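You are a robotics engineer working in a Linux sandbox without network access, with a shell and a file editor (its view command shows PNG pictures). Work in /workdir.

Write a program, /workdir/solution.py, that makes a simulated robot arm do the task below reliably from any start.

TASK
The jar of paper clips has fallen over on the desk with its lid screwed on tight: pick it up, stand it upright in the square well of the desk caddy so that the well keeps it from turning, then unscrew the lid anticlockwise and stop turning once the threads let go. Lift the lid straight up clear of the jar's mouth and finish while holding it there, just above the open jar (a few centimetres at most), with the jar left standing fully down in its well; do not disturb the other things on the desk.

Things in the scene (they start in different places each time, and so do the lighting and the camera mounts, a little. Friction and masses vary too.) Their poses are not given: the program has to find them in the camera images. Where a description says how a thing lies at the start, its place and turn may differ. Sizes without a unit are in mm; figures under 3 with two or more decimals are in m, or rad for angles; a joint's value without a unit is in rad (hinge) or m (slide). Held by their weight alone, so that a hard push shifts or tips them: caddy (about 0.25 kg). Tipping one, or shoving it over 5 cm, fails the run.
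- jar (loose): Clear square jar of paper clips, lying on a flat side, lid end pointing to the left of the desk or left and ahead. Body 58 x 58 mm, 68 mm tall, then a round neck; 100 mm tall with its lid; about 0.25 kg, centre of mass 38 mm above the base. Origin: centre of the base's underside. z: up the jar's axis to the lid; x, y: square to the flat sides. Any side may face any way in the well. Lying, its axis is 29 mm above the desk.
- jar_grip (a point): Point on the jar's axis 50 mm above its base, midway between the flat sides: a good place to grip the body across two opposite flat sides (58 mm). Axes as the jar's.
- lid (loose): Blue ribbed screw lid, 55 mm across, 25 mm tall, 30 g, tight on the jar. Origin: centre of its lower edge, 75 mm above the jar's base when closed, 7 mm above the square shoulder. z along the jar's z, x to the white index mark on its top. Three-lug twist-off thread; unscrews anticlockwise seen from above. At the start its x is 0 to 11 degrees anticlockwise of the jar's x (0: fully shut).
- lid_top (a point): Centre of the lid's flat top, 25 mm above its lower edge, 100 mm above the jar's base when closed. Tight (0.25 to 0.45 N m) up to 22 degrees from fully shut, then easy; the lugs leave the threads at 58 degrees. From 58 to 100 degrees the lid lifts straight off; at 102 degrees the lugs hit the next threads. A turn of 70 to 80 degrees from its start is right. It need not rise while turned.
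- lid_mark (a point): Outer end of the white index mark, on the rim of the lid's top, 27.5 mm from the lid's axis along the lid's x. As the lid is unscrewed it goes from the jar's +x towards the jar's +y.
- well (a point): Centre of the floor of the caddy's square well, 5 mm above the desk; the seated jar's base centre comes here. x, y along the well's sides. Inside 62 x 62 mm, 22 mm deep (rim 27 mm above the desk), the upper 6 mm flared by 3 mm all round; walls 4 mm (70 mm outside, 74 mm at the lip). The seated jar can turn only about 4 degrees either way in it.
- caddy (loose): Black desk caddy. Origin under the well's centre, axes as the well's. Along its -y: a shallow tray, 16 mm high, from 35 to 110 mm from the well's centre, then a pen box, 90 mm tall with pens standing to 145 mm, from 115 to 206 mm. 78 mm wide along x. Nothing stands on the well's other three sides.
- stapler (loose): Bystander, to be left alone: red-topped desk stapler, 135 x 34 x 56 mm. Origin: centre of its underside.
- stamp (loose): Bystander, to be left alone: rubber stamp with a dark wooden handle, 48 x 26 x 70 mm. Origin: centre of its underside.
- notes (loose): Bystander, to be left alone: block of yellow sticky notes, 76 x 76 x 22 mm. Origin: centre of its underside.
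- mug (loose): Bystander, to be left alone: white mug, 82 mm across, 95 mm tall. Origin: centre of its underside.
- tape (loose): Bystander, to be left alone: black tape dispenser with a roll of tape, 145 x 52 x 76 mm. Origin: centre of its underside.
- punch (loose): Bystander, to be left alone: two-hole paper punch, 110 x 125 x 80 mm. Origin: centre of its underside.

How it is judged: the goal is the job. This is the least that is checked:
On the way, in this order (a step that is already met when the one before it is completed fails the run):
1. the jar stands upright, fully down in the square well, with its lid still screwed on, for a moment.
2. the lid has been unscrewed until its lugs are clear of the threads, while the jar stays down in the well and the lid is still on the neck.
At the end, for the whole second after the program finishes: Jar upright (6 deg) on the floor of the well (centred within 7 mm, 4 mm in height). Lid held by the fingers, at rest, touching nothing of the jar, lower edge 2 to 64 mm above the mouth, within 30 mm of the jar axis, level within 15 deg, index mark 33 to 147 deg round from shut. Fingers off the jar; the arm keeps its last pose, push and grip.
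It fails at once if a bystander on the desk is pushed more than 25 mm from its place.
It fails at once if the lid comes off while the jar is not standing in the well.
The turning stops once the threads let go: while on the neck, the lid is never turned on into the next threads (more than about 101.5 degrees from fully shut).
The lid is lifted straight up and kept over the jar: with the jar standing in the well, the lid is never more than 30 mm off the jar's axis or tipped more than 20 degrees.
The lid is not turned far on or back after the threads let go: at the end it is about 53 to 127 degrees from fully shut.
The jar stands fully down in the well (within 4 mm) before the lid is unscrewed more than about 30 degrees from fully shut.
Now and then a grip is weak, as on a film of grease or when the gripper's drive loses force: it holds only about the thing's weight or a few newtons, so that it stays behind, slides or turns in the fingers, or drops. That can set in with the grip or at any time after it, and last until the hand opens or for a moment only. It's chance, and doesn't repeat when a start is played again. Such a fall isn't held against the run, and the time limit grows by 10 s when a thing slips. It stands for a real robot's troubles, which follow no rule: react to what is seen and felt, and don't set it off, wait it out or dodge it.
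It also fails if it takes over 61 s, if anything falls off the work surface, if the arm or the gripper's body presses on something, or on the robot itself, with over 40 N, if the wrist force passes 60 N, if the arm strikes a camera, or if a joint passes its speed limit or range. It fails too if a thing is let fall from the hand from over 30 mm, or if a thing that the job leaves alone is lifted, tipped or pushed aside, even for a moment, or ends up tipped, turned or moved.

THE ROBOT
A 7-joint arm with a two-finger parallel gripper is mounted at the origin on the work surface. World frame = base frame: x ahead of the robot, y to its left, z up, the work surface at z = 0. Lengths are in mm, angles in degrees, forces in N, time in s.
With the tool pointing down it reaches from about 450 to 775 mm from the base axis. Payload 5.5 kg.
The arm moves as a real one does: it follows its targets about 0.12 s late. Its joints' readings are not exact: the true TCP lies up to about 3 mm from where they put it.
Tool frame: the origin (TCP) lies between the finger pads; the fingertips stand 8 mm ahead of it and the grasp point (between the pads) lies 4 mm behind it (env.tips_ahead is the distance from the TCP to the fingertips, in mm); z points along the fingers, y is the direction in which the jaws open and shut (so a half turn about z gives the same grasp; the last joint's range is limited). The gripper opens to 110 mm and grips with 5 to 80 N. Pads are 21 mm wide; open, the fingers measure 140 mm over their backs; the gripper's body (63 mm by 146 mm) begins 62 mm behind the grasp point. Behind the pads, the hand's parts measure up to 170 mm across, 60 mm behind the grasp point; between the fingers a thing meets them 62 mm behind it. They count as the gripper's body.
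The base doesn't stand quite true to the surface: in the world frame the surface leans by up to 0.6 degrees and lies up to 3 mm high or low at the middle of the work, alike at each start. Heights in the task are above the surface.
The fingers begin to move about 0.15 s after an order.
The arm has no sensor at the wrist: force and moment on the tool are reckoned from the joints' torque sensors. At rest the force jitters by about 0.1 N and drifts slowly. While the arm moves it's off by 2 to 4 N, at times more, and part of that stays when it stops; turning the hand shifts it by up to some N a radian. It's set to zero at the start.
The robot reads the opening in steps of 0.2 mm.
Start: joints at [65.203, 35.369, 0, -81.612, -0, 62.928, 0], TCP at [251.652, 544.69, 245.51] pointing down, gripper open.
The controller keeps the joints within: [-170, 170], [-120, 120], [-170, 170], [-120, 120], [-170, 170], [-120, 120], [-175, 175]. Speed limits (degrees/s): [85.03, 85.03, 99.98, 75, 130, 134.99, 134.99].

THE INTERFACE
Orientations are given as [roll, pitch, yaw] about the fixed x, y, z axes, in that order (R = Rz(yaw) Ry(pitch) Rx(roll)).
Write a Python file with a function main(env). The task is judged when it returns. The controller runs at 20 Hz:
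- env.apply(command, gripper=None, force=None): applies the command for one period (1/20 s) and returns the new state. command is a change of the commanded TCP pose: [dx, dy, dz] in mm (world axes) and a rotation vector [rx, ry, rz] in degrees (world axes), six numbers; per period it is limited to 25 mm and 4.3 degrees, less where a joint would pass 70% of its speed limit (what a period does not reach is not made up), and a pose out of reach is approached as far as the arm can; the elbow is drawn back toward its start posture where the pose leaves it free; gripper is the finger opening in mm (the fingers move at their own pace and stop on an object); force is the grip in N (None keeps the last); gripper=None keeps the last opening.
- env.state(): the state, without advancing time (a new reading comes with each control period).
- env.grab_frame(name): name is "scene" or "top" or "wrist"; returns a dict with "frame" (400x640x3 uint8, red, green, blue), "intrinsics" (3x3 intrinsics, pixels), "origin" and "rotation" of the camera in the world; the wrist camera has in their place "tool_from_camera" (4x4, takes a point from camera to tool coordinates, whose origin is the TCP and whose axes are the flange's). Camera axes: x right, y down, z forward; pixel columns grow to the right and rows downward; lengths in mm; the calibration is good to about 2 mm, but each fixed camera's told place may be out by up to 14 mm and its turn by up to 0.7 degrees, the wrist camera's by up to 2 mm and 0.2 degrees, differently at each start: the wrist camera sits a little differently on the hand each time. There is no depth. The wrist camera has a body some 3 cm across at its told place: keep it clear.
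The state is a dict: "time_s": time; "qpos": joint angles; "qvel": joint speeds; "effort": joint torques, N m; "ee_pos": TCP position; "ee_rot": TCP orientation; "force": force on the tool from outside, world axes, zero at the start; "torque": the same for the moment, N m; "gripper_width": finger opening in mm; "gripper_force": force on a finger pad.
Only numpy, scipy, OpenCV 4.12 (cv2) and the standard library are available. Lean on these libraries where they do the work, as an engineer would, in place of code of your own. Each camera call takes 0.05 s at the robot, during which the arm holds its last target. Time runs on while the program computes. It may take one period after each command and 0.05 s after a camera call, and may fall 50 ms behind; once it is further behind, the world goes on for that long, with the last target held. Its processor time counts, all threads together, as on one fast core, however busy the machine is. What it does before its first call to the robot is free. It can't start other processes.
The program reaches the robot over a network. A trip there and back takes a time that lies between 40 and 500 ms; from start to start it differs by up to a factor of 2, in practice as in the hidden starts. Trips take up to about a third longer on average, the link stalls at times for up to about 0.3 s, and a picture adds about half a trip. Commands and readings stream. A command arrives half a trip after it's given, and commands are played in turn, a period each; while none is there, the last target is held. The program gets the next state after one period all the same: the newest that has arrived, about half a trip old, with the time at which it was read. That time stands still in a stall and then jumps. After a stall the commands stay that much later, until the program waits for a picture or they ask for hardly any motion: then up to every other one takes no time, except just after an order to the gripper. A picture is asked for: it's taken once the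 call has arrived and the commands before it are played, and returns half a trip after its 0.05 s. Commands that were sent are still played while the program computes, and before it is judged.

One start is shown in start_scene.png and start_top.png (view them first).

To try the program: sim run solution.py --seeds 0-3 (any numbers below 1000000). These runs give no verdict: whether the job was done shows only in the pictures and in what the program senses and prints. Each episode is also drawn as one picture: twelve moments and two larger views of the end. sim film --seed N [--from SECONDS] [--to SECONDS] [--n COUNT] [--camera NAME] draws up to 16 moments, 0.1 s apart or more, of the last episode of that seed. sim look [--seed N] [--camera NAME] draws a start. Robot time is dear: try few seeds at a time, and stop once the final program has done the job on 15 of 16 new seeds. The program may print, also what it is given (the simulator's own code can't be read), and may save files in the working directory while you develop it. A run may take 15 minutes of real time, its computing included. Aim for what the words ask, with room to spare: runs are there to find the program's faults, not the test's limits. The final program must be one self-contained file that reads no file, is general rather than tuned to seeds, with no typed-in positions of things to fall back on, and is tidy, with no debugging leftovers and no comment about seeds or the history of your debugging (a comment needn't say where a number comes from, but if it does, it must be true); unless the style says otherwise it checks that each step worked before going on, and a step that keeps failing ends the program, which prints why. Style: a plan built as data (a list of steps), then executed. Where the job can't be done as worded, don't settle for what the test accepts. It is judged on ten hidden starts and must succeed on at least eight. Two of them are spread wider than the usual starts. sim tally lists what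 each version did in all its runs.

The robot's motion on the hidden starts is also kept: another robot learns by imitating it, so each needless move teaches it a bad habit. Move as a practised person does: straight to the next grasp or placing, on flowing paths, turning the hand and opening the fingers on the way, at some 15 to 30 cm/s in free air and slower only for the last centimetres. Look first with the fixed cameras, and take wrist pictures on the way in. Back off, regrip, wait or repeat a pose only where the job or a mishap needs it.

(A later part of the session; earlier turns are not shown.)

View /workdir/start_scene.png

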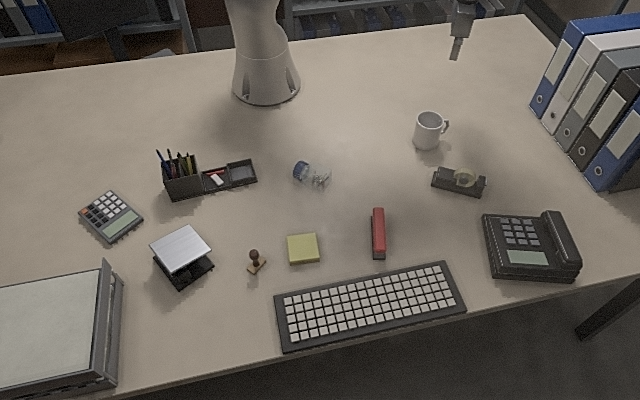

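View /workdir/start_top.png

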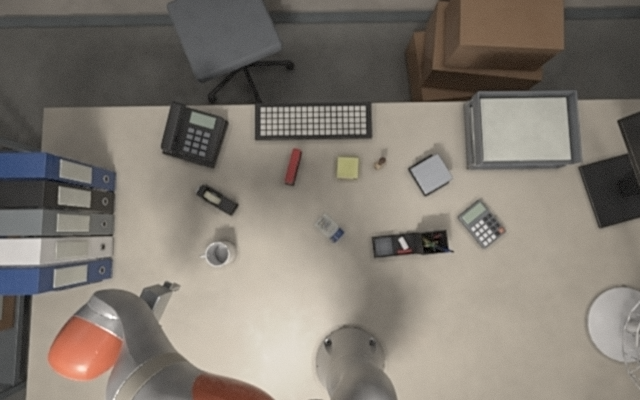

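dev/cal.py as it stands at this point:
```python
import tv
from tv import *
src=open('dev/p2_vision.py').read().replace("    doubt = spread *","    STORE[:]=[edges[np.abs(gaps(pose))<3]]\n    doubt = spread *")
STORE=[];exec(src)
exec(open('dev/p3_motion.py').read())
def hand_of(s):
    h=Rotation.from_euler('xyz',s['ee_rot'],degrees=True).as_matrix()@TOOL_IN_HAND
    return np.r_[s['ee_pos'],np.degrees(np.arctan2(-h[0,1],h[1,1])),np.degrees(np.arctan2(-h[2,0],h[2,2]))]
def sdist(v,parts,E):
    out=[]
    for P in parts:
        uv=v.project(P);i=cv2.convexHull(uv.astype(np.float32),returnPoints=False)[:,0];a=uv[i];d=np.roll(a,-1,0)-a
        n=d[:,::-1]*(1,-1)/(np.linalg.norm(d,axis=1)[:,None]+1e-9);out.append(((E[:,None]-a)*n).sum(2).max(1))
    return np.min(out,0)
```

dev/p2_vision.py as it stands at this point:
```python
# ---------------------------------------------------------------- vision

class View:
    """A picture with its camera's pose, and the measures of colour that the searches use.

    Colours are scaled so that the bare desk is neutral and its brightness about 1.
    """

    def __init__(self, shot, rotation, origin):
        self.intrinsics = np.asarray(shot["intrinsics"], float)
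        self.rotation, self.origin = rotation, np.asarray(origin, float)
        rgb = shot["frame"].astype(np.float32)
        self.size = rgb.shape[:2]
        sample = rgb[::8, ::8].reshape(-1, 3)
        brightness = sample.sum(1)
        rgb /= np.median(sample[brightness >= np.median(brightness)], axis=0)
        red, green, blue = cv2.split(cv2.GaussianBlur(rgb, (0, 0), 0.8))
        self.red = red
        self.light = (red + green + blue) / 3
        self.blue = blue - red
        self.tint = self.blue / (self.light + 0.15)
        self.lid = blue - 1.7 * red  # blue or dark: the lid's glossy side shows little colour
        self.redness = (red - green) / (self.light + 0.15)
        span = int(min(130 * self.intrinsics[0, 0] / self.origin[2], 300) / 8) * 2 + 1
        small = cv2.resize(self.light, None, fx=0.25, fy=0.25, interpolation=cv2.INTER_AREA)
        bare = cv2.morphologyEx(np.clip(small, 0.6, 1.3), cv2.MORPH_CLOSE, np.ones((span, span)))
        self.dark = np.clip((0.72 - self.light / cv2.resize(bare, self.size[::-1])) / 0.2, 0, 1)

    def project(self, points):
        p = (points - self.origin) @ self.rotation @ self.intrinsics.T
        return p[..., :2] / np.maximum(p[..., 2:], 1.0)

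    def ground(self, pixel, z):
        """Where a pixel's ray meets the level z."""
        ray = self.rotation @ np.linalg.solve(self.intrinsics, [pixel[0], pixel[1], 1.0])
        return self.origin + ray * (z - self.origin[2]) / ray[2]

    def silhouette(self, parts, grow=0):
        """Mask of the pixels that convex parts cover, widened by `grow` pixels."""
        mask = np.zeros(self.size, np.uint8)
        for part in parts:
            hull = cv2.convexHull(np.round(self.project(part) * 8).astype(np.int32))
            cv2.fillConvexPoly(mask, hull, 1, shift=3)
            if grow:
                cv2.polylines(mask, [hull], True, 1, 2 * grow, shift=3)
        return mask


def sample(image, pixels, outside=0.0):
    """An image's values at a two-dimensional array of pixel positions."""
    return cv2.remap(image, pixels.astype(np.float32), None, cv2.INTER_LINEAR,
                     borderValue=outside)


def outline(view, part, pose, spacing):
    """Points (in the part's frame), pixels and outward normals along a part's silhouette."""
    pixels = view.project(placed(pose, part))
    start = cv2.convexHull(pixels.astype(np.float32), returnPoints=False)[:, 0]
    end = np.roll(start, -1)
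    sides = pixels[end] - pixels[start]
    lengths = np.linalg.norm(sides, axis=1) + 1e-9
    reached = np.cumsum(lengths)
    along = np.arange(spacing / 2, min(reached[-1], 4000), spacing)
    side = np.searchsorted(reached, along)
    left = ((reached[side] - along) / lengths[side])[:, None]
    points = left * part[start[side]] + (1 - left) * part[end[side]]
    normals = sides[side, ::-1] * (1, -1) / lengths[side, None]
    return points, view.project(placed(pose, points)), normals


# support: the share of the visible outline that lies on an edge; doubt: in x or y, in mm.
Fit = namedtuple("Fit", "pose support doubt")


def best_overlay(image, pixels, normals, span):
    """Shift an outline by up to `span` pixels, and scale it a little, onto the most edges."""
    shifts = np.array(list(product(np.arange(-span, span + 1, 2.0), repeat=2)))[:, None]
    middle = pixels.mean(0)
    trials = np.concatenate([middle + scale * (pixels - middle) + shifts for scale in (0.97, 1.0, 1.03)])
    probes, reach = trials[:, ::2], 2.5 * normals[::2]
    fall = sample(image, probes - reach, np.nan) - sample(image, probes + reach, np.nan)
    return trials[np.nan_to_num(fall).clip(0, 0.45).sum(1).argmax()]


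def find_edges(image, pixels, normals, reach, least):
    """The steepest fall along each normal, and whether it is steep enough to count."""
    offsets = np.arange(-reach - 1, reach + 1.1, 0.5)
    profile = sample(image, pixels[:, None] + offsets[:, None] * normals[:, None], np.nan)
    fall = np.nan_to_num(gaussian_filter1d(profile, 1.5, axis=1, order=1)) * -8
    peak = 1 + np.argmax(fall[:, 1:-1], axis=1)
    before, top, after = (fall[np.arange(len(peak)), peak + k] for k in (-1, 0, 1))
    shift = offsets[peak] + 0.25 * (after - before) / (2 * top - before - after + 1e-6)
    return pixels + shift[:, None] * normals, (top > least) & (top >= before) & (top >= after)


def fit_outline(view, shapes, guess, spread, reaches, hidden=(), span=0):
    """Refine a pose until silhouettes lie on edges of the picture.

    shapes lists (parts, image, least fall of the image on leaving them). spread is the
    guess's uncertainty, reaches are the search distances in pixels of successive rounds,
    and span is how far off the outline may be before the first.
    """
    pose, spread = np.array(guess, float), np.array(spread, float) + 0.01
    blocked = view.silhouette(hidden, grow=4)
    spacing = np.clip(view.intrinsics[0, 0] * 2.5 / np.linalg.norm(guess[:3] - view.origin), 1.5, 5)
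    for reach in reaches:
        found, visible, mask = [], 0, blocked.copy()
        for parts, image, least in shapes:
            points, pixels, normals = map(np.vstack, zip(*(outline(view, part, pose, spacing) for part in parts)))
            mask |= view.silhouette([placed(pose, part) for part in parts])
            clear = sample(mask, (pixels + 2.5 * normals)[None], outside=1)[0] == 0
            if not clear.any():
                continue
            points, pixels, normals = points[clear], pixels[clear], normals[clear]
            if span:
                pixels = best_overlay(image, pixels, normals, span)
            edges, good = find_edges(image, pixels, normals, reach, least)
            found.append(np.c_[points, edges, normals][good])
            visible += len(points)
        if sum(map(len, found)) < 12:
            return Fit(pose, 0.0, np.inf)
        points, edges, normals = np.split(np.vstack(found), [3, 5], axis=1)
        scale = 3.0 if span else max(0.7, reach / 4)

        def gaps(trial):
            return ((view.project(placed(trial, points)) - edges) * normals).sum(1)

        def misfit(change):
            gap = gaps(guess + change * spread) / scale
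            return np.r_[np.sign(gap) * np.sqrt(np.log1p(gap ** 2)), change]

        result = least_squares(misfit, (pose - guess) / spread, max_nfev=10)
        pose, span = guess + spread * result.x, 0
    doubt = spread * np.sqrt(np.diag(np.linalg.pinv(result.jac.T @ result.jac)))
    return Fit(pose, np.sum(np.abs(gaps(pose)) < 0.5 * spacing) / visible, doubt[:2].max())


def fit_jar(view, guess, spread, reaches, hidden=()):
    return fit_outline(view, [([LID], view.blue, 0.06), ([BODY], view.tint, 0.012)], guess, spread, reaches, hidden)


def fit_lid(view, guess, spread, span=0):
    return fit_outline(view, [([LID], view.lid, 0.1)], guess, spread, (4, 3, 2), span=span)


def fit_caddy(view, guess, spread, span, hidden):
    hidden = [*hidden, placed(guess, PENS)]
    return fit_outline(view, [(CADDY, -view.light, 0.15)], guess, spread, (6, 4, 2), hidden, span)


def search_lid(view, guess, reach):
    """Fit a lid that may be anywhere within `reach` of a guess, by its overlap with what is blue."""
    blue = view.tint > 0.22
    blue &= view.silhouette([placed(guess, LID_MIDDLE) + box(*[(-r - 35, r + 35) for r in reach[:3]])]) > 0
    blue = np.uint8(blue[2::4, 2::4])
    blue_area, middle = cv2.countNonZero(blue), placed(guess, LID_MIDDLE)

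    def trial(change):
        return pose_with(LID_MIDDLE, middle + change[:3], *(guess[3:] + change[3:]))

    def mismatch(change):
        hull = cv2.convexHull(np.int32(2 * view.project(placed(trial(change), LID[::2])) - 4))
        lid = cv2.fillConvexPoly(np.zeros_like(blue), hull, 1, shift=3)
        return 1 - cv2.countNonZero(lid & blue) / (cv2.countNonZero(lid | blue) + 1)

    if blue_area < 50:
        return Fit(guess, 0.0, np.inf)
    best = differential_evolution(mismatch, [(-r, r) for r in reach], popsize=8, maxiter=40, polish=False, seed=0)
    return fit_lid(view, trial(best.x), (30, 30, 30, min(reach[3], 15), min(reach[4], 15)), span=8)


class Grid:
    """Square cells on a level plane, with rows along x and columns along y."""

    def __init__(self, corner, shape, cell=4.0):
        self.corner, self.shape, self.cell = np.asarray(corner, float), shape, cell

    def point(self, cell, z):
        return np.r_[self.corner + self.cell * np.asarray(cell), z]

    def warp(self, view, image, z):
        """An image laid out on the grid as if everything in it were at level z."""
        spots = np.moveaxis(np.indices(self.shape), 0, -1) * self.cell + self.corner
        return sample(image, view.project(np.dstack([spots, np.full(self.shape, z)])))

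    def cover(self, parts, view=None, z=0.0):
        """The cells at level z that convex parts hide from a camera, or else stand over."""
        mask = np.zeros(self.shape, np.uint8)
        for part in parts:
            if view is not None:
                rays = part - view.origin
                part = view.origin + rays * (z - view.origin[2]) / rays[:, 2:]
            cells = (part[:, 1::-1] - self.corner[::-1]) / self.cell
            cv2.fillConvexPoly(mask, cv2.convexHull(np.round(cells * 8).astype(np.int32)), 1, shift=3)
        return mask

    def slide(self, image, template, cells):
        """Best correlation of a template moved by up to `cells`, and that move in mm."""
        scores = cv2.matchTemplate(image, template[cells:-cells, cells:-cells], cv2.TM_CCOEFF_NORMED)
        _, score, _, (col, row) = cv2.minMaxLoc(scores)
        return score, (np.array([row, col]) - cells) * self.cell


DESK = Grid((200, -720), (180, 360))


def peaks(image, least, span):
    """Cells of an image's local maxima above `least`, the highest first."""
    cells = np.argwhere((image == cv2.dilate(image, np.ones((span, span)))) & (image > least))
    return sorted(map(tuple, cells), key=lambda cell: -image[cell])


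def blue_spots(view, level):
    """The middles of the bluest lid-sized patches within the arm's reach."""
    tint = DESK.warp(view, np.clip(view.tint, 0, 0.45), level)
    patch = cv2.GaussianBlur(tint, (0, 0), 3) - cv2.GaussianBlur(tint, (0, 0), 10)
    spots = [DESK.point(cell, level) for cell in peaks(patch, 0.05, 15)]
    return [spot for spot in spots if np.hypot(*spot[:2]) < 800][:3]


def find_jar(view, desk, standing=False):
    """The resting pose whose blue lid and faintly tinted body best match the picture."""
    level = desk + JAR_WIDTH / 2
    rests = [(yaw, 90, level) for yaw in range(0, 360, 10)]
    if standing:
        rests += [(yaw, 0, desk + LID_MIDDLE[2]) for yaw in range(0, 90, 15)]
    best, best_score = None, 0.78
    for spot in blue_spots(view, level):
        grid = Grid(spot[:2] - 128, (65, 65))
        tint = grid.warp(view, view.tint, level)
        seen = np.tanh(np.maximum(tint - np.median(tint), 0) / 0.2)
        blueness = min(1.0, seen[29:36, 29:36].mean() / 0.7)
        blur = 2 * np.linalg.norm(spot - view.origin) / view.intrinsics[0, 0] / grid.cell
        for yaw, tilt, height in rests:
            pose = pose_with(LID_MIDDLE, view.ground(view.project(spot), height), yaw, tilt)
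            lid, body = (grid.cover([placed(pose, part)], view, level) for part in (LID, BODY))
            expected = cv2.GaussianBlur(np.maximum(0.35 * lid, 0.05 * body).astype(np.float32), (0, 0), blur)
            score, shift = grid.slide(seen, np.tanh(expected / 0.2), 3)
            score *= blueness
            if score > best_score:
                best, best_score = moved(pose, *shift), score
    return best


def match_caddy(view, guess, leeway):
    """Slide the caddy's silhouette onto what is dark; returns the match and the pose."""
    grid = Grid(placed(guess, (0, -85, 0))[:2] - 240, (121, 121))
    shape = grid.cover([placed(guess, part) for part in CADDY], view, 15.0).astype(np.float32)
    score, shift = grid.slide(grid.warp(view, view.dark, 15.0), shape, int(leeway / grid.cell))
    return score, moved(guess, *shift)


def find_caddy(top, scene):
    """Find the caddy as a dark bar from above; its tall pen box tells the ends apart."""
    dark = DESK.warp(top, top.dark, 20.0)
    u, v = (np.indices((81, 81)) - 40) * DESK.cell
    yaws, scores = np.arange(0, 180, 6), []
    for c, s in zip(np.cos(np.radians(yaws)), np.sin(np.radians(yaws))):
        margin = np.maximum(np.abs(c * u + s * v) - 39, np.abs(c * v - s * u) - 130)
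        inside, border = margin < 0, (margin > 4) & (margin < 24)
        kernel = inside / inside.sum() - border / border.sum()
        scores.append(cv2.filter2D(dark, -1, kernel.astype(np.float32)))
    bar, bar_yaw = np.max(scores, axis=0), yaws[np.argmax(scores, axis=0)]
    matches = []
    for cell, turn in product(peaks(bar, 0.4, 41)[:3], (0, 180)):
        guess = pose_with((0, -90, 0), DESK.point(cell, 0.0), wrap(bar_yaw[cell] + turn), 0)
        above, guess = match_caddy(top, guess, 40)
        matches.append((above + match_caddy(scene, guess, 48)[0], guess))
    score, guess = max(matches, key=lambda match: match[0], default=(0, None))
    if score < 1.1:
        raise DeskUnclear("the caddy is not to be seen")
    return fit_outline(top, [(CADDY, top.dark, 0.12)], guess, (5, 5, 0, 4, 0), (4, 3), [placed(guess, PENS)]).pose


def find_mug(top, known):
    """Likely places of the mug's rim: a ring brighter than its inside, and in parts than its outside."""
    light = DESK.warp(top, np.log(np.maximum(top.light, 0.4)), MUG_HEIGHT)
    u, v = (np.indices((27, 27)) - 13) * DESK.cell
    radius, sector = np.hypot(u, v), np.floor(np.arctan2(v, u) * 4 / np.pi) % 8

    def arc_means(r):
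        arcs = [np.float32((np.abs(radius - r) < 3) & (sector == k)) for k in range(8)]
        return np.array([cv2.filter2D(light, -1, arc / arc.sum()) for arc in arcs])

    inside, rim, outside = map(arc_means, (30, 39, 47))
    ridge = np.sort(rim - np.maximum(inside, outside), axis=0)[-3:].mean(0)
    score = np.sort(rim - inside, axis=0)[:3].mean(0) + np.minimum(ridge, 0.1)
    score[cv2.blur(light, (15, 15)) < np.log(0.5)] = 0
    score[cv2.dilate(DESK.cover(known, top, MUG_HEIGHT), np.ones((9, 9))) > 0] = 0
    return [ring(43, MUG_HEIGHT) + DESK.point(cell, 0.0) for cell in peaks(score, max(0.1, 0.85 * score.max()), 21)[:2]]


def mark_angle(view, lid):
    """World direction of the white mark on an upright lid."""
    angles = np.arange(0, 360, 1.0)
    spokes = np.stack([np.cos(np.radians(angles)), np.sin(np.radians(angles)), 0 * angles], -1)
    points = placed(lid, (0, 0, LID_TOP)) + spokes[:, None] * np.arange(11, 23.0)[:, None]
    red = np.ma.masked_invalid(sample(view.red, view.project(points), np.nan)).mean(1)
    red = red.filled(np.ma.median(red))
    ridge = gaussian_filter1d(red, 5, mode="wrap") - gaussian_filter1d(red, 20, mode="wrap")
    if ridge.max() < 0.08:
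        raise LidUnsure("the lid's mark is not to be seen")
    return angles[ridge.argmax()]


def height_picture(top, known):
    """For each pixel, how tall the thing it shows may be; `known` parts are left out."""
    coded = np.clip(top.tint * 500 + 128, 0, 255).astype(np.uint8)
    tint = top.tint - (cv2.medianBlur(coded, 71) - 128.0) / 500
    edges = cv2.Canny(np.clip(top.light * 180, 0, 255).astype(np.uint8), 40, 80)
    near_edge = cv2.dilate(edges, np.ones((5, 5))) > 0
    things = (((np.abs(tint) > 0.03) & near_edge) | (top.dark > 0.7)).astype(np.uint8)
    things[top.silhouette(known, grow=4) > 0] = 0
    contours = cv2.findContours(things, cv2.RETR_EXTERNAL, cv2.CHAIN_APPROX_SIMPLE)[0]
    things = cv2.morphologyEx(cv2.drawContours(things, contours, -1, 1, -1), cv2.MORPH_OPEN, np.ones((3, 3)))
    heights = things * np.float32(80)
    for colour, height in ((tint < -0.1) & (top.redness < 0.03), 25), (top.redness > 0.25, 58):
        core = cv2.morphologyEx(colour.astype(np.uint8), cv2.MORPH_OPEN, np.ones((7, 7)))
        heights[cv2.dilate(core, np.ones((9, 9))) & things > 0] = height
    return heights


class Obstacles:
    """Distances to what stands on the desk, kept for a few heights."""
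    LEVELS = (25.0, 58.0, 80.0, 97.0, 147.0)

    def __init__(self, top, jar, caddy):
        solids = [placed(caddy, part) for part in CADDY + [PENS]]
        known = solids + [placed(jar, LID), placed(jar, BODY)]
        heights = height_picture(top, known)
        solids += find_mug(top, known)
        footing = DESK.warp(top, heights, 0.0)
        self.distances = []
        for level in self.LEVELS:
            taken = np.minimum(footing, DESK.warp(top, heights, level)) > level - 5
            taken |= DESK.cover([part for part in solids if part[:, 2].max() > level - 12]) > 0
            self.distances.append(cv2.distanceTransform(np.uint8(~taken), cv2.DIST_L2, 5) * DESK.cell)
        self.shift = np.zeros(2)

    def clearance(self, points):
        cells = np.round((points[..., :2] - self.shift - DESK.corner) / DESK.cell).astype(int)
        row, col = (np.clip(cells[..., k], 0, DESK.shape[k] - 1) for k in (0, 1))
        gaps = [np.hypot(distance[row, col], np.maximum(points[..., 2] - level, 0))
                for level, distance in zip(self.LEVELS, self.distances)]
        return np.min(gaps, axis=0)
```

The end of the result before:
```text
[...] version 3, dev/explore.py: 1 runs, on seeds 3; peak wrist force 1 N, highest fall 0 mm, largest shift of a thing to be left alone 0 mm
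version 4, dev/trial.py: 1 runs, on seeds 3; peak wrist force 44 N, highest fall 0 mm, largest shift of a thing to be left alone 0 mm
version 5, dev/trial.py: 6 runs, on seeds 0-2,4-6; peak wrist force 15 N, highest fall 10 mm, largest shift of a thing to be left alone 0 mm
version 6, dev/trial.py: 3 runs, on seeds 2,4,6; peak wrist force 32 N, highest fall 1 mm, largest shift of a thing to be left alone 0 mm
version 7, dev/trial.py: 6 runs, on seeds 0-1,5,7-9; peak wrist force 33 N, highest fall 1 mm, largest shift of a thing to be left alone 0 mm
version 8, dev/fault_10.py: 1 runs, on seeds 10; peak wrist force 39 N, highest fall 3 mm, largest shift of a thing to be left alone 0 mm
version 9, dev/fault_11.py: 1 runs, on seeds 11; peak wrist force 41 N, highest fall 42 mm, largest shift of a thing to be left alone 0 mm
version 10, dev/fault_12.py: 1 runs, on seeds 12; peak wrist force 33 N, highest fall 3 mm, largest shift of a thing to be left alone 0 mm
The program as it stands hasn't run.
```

```bash
cd /workdir; cat > dev/sh.py <<'E'
import cal
from cal import *
import sys,types
sys.modules['program']=types.ModuleType('program');sys.modules['program'].Grip=namedtuple('Grip','base lean')
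import glob
ims=[]
for fn in sorted(glob.glob('data/run_*.pkl')):
    log,pics,notes=pickle.load(open(fn,'rb'))
    top,sc=fixed(pics[0][1]),fixed(pics[1][1])
    c0=find_caddy(top,sc)
    cn=[(n,a) for _,n,a in notes if a[0]=='caddy']
    if not cn: continue
    true=cn[0][1][2]; sv=[a for _,n,a in notes if a[0]=='survey'][0]; shift=cn[0][1][1]-sv[2]
    blk=-np.log(np.clip(top.light,.1,.7))
    f=fit_outline(top,[(CADDY,blk,0.2)],c0,(10,10,0,5,0),(4,3,2),[placed(c0,PENS)],span=10)
    print(fn[9:-4],'old',c0+shift-true,'new',f.pose+shift-true,'%.2f'%f.support)
    k=4;im=cv2.resize(pics[0][1]['frame'][...,::-1],None,fx=k,fy=k,interpolation=cv2.INTER_CUBIC)
    draw(im,top,[placed(f.pose,p) for p in CADDY],(0,255,0),k)
    u,v=(top.project(placed(f.pose,(0,-85,20)))*k).astype(int);im=cv2.copyMakeBorder(im,300,300,300,300,0)[v+300-230:v+300+230,u+300-230:u+300+230];ims.append(im)
while len(ims)%4: ims.append(ims[0]*0)
cv2.imwrite('pics/e.png',np.vstack([np.hstack(ims[i:i+4]) for i in range(0,len(ims),4)]))
E
python3 dev/sh.py
```

View /workdir/pics/e.png

```text
1d63 old [-0.4  4.6  1.2  0.7 -0. ] new [-1.   5.4  1.2  0.4 -0. ] 0.73
2a81 old [-1.9  2.8 -2.1  0.7  0. ] new [-2.8  0.8 -2.1  1.   0. ] 0.72
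2b19 old [-4.2 13.1 -2.3  0.9 -0. ] new [-4.3  6.9 -2.3 -0.5 -0. ] 0.71
403c old [ 3.3  4.5 -3.   0.1  0. ] new [ 3.2  2.2 -3.   0.1  0. ] 0.72
Traceback (most recent call last):
  File "/workdir/dev/sh.py", line 13, in <module>
    true=cn[0][1][2]; sv=[a for _,n,a in notes if a[0]=='survey'][0]; shift=cn[0][1][1]-sv[2]
                                                                                        ~~^^^
IndexError: list index out of range
```

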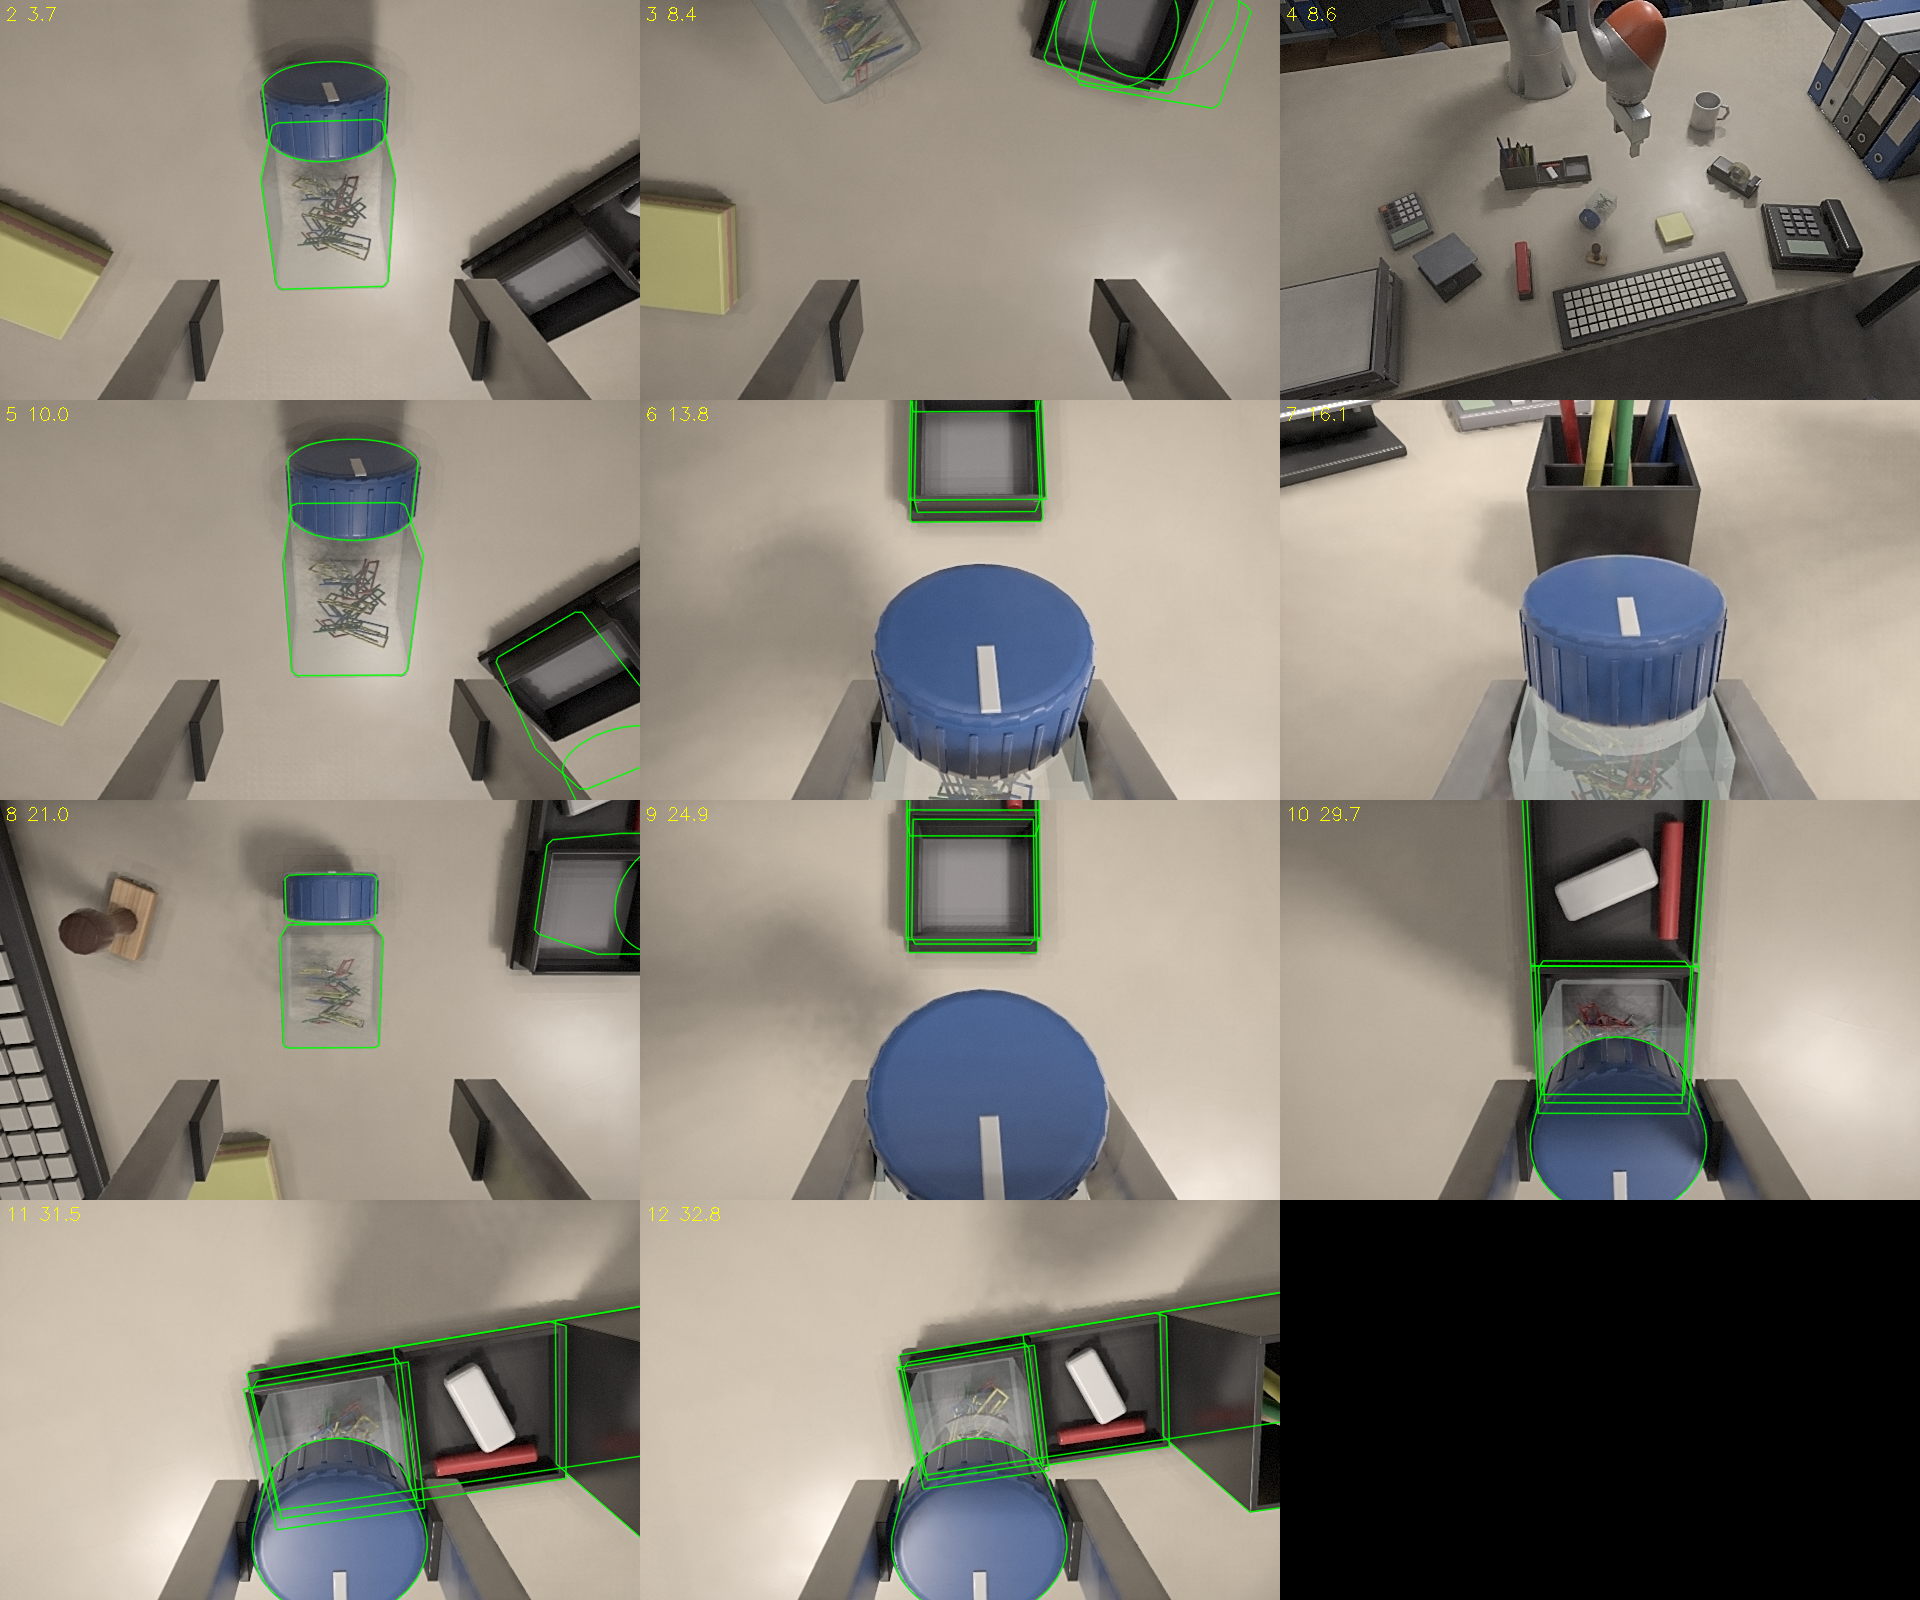

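```bash
cd /workdir; sed -i "s/    if not cn: continue/    if not cn or '4ed0' in fn: continue/" dev/sh.py; python3 dev/sh.py
```

View /workdir/pics/e.png

```text
1d63 old [-0.4  4.6  1.2  0.7 -0. ] new [-1.   5.4  1.2  0.4 -0. ] 0.73
2a81 old [-1.9  2.8 -2.1  0.7  0. ] new [-2.8  0.8 -2.1  1.   0. ] 0.72
2b19 old [-4.2 13.1 -2.3  0.9 -0. ] new [-4.3  6.9 -2.3 -0.5 -0. ] 0.71
403c old [ 3.3  4.5 -3.   0.1  0. ] new [ 3.2  2.2 -3.   0.1  0. ] 0.72
5354 old [ 0.9 -0.5 -1.1 -0.6  0. ] new [ 0.6 -2.3 -1.1 -0.6  0. ] 0.82
548a old [ 1.5  4.1 -0.8 -0.5  0. ] new [ 3.1  2.8 -0.8 -1.4  0. ] 0.73
56b2 old [ 0.4 11.7 -2.2 -0.7  0. ] new [-1.5  8.9 -2.2  1.7  0. ] 0.66
6440f old [ 5.1  1.  -2.6  1.6  0. ] new [ 6.5 -2.  -2.6  0.3  0. ] 0.63
7336f old [ 1.7  4.9 -3.6 -0.3  0. ] new [ 2.6  4.3 -3.6 -0.7  0. ] 0.84
741d old [ 5.   5.8 -4.3  0.2  0. ] new [ 4.   4.2 -4.3  0.7  0. ] 0.74
815d old [-3.2  1.2  0.1  1.4 -0. ] new [-3.9  1.2  0.1  1.9 -0. ] 0.66
8cd6f old [-4.8 -0.8 -1.4 -0.8  0. ] new [ -4.4 -10.8  -1.4   0.6   0. ] 0.60
```

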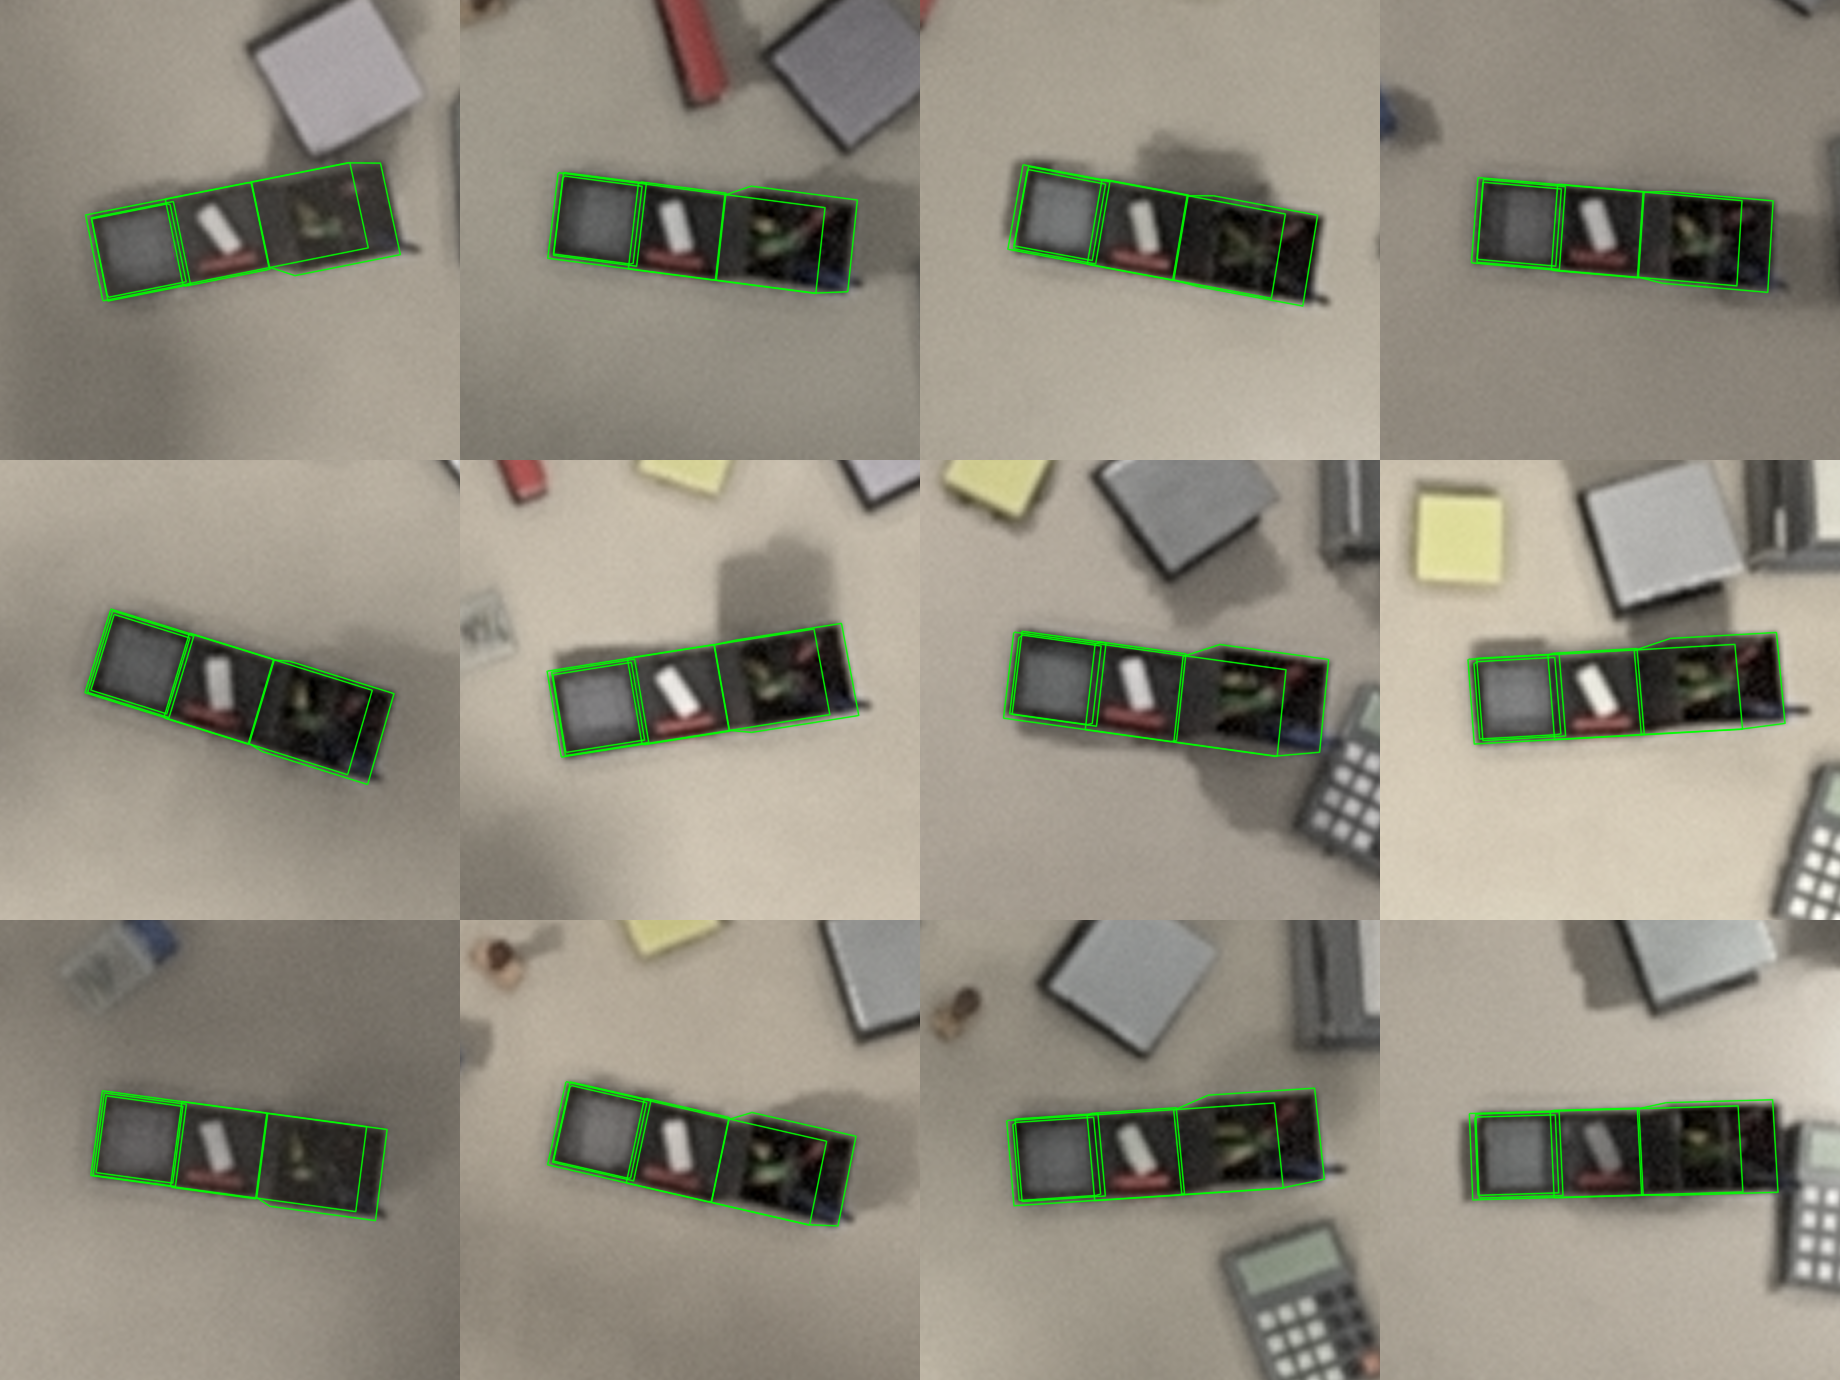

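```bash
cd /workdir; python3 - <<'E'
import re
s=open('dev/p2_vision.py').read()
s=s.replace("""        self.blue = blue - red
""","""        self.black = -np.log(np.clip(self.light, 0.12, 0.7)) / 3  # black things far outweigh shadows
        self.blue = blue - red
""")
s=s.replace("""    hidden = [*hidden, placed(guess, PENS)]
    return fit_outline(view, [(CADDY, -view.light, 0.15)], guess, spread, (6, 4, 2), hidden, span)
""","""    hidden = [*hidden, placed(guess, PENS)]
    rough = fit_outline(view, [(CADDY, view.black, 0.08)], guess, spread, (6, 4), hidden, span)
    return fit_outline(view, [(CADDY, -view.light, 0.15)], rough.pose, spread, (2, 2), hidden)
""")
s=s.replace("""    return fit_outline(top, [(CADDY, top.dark, 0.12)], guess, (5, 5, 0, 4, 0), (4, 3), [placed(guess, PENS)]).pose""",
"""    return fit_outline(top, [(CADDY, top.black, 0.07)], guess, (10, 10, 0, 5, 0), (4, 3, 2), [placed(guess, PENS)], 10).pose""")
open('dev/p2_vision.py','w').write(s)
E
cat > dev/sh2.py <<'E'
import cal
from cal import *
import sys,types
sys.modules['program']=types.ModuleType('program');sys.modules['program'].Grip=namedtuple('Grip','base lean')
import glob
ims=[];rng=np.random.default_rng(0)
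for fn in sorted(glob.glob('data/run_*.pkl')):
    log,pics,notes=pickle.load(open(fn,'rb'))
    cn=[(n,a) for _,n,a in notes if a[0]=='caddy']
    if not cn or '4ed0' in fn: continue
    n,a=cn[0];v=wrist(*pics[n-1][1:3]);held=[b for _,m,b in notes if b[0]=='held' and m==n][-1][1];h=hand_of(pics[n-1][2])
    hid=[placed(held,LID),placed(held,BODY)]+[placed(h,f) for f in fingers(58)]
    t=time.time();f=fit_caddy(v,a[1],(15,15,3,4,0),56,hid);t=time.time()-t
    res=[]
    for k in range(30):
        g=f.pose+np.r_[rng.uniform(-20,20,2),rng.uniform(-3,3),rng.uniform(-3,3),0];f2=fit_caddy(v,g,(15,15,3,4,0),56,hid)
        res.append(np.r_[np.hypot(*(f2.pose-f.pose)[:2]),f2.support,f2.doubt,f2.pose[2]-f.pose[2]])
    res=np.array(res);bad=res[res[:,0]>1.2]
    print(fn[9:-4],'%.0f ms'%(t*1e3),f.pose-a[2],'%.2f %.2f was %.2f'%(f.support,f.doubt,a[3]),'bad',len(bad),[list(map(float,b.round(2))) for b in bad[:5]],'ok support min %.2f'%res[res[:,0]<=1.2,1].min(),'median err %.2f'%np.median(res[:,0]))
    im=pics[n-1][1]['frame'][...,::-1].copy();draw(im,v,[placed(f.pose,p) for p in CADDY[:3]],(0,255,0));ims.append(im[:250,80:560])
while len(ims)%4: ims.append(ims[0]*0)
cv2.imwrite('pics/e.png',np.vstack([np.hstack(ims[i:i+4]) for i in range(0,len(ims),4)]))
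E
python3 dev/sh2.py
```

View /workdir/pics/e.png

```text
1d63 161 ms [-0.7 -1.8 -3.3  0.1 -0. ] 0.69 0.15 was 0.83 bad 15 [[12.46, 0.58, 0.25, -21.42], [3.33, 0.81, 0.16, -6.23], [3.33, 0.83, 0.16, -6.26], [3.41, 0.91, 0.16, -6.65], [3.39, 0.81, 0.16, -6.52]] ok support min 0.68 median err 2.13
2a81 49 ms [-0. -0. -0. -0. -0.] 0.96 0.11 was 0.95 bad 0 [] ok support min 0.95 median err 0.00
2b19 47 ms [ 0.8 -4.2 -7.6 -0.   0. ] 0.85 0.21 was 0.98 bad 4 [[4.28, 0.98, 0.19, 7.65], [4.28, 0.98, 0.19, 7.64], [4.25, 0.96, 0.2, 7.59], [4.28, 0.98, 0.19, 7.64]] ok support min 0.84 median err 0.01
403c 50 ms [-0.  0.  0. -0. -0.] 0.96 0.13 was 0.97 bad 0 [] ok support min 0.96 median err 0.02
5354 46 ms [-0. -0. -0. -0. -0.] 0.99 0.15 was 1.00 bad 1 [[20.92, 0.72, 1.16, -0.31]] ok support min 0.98 median err 0.00
548a 107 ms [-1.9  0.7 -6.8  0.  -0. ] 0.74 0.16 was 0.94 bad 0 [] ok support min 0.73 median err 0.15
56b2 53 ms [ 0.   0.   0.1 -0.   0. ] 0.95 0.14 was 0.98 bad 0 [] ok support min 0.95 median err 0.00
6440f 47 ms [ 1.1 -2.2 -7.9  0.  -0. ] 0.96 0.20 was 0.98 bad 7 [[9.68, 0.94, 0.43, -0.3], [9.68, 0.94, 0.43, -0.28], [20.86, 0.88, 1.13, -0.54], [9.69, 0.95, 0.42, -0.32], [9.68, 0.94, 0.42, -0.28]] ok support min 0.95 median err 0.01
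7336f 53 ms [ 0.  0.  0. -0. -0.] 0.98 0.15 was 0.99 bad 0 [] ok support min 0.98 median err 0.00
741d 49 ms [ 0.   0.   0.1 -0.  -0. ] 0.99 0.17 was 0.97 bad 0 [] ok support min 0.98 median err 0.01
815d 53 ms [-0. -0. -0.  0.  0.] 0.99 0.15 was 0.97 bad 1 [[27.69, 0.67, 1.21, -0.2]] ok support min 0.99 median err 0.00
8cd6f 47 ms [  0.4 -18.1   0.2  -0.   -0. ] 0.99 0.19 was 0.70 bad 0 [] ok support min 0.99 median err 0.00
```

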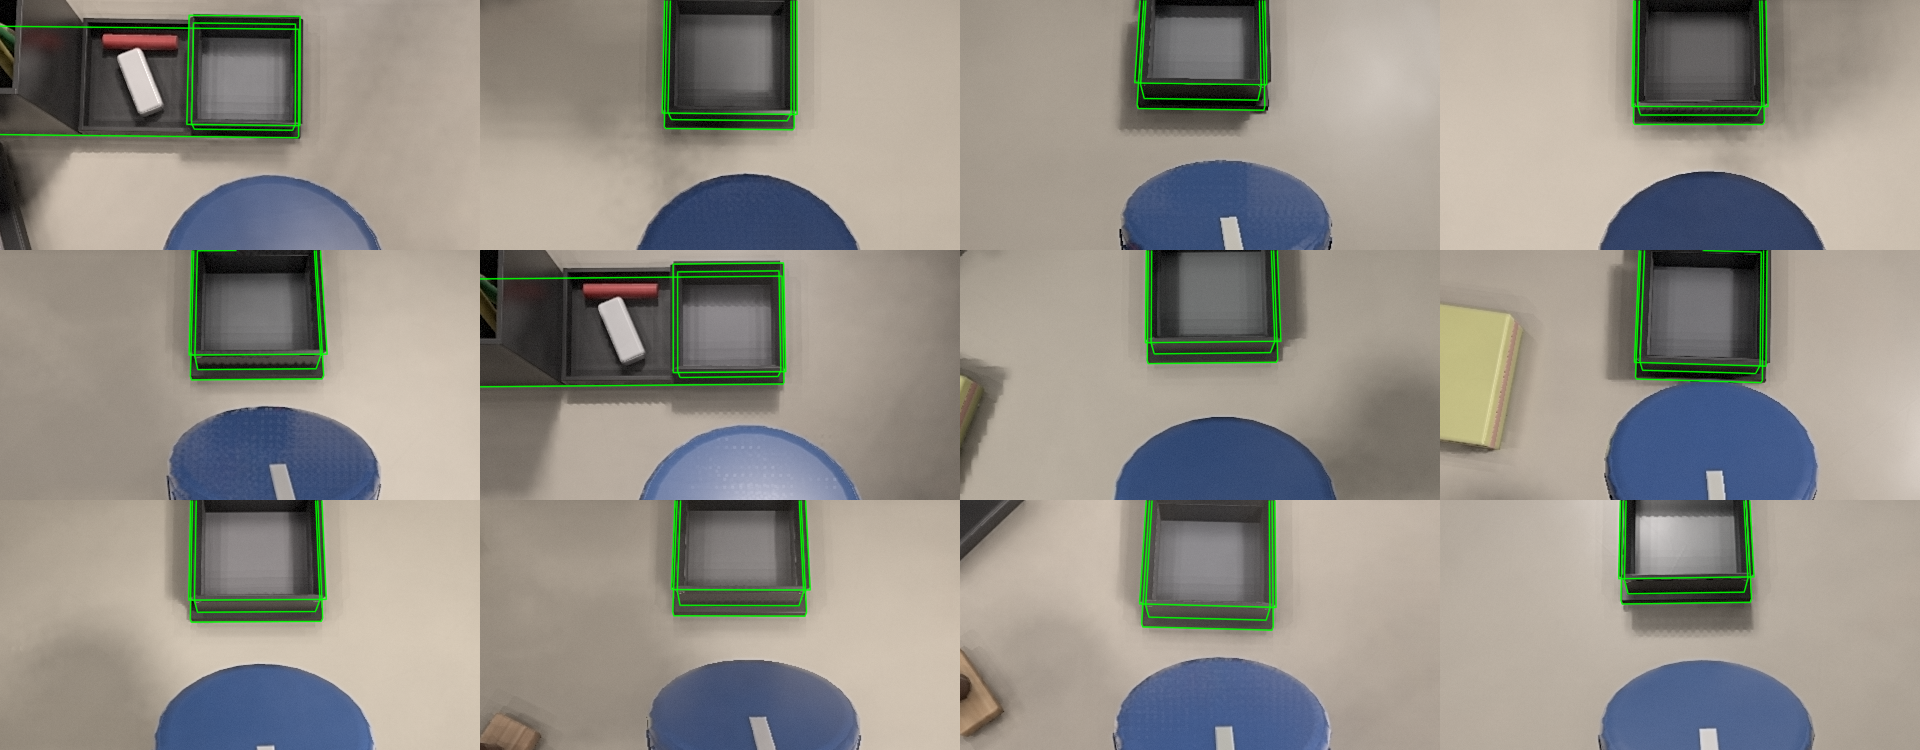

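```bash
cd /workdir; python3 - <<'E'
s=open('dev/p2_vision.py').read()
s=s.replace("""    rough = fit_outline(view, [(CADDY, view.black, 0.08)], guess, spread, (6, 4), hidden, span)
    return fit_outline(view, [(CADDY, -view.light, 0.15)], rough.pose, spread, (2, 2), hidden)
""","""    rough = fit_outline(view, [(CADDY, view.black, 0.08)], guess, np.multiply(spread, (1, 1, 0, 1, 0)), (6,), hidden, span)
    return fit_outline(view, [(CADDY, -view.light, 0.15)], rough.pose, spread, (5, 4, 2), hidden)
""")
open('dev/p2_vision.py','w').write(s)
E
python3 dev/sh2.py
```

```text
1d63 161 ms [ 0.  0.  0.  0. -0.] 0.84 0.14 was 0.83 bad 3 [[48.56, 0.55, 0.34, -0.26], [51.39, 0.57, 0.46, 0.13], [3.1, 0.38, 0.27, -5.83]] ok support min 0.83 median err 0.01
2a81 51 ms [ 0.  0.  0. -0. -0.] 0.95 0.11 was 0.95 bad 0 [] ok support min 0.93 median err 0.00
2b19 46 ms [-0. -0. -0. -0. -0.] 0.97 0.19 was 0.98 bad 0 [] ok support min 0.94 median err 0.01
403c 61 ms [-0.  -0.  -0.2 -0.   0. ] 0.98 0.13 was 0.97 bad 0 [] ok support min 0.97 median err 0.06
5354 45 ms [ 0.  0.  0.  0. -0.] 0.99 0.15 was 1.00 bad 1 [[20.5, 0.75, 1.16, -0.4]] ok support min 0.98 median err 0.01
548a 106 ms [-0.   0.  -0.1  0.  -0. ] 0.95 0.12 was 0.94 bad 0 [] ok support min 0.94 median err 0.05
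56b2 49 ms [-0.  0.  0. -0. -0.] 0.96 0.14 was 0.98 bad 0 [] ok support min 0.91 median err 0.02
6440f 44 ms [-0.   0.  -0.  -0.1  0. ] 0.97 0.18 was 0.98 bad 6 [[10.22, 0.88, 0.38, 0.02], [4.06, 0.92, 0.28, -0.05], [14.76, 0.88, 1.0, -0.06], [10.11, 0.88, 0.41, -0.02], [4.04, 0.9, 0.28, 0.08]] ok support min 0.97 median err 0.02
7336f 54 ms [ 0.  0.  0.  0. -0.] 0.99 0.15 was 0.99 bad 0 [] ok support min 0.97 median err 0.02
741d 51 ms [ 0.  0.  0. -0.  0.] 0.98 0.17 was 0.97 bad 0 [] ok support min 0.96 median err 0.02
815d 48 ms [-0. -0. -0. -0. -0.] 0.98 0.15 was 0.97 bad 1 [[28.05, 0.66, 1.2, -0.19]] ok support min 0.97 median err 0.01
8cd6f 46 ms [  0.4 -18.1   0.2  -0.1  -0. ] 1.00 0.19 was 0.70 bad 0 [] ok support min 0.98 median err 0.02
```

```bash
cd /workdir; python3 - <<'E'
s=open('dev/p2_vision.py').read()
s=s.replace("found, visible, mask = [], 0, blocked.copy()","found, visible, mask = [], 0, blocked * (span == 0)")
s=s.replace("""            if span:
                pixels = best""","""            if span:
                image = np.where(blocked, np.float32("nan"), image)
                pixels = best""")
open('dev/p2_vision.py','w').write(s)
E
python3 dev/sh2.py
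```

```text
1d63 178 ms [ 0.  0.  0.  0. -0.] 0.84 0.14 was 0.83 bad 3 [[48.59, 0.55, 0.34, -0.26], [51.39, 0.57, 0.47, 0.12], [3.09, 0.38, 0.27, -5.8]] ok support min 0.83 median err 0.01
2a81 49 ms [ 0.  0.  0. -0. -0.] 0.95 0.11 was 0.95 bad 0 [] ok support min 0.93 median err 0.00
2b19 45 ms [-0. -0. -0. -0. -0.] 0.97 0.19 was 0.98 bad 0 [] ok support min 0.94 median err 0.01
403c 56 ms [-0.  -0.  -0.2 -0.   0. ] 0.98 0.13 was 0.97 bad 0 [] ok support min 0.97 median err 0.06
5354 46 ms [ 0.  0.  0.  0. -0.] 0.99 0.15 was 1.00 bad 0 [] ok support min 0.98 median err 0.01
548a 117 ms [-0.   0.  -0.1  0.  -0. ] 0.95 0.12 was 0.94 bad 0 [] ok support min 0.94 median err 0.05
56b2 49 ms [-0.  0.  0. -0. -0.] 0.96 0.14 was 0.98 bad 0 [] ok support min 0.91 median err 0.02
6440f 54 ms [-0.  0. -0. -0.  0.] 0.97 0.18 was 0.98 bad 0 [] ok support min 0.97 median err 0.02
7336f 50 ms [ 0.  0.  0.  0. -0.] 0.99 0.15 was 0.99 bad 0 [] ok support min 0.97 median err 0.02
741d 47 ms [ 0.  0.  0. -0.  0.] 0.98 0.17 was 0.97 bad 0 [] ok support min 0.96 median err 0.02
815d 43 ms [-0. -0. -0. -0. -0.] 0.98 0.15 was 0.97 bad 0 [] ok support min 0.97 median err 0.01
8cd6f 44 ms [  0.4 -18.1   0.2  -0.1  -0. ] 1.00 0.19 was 0.70 bad 0 [] ok support min 0.98 median err 0.02
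```

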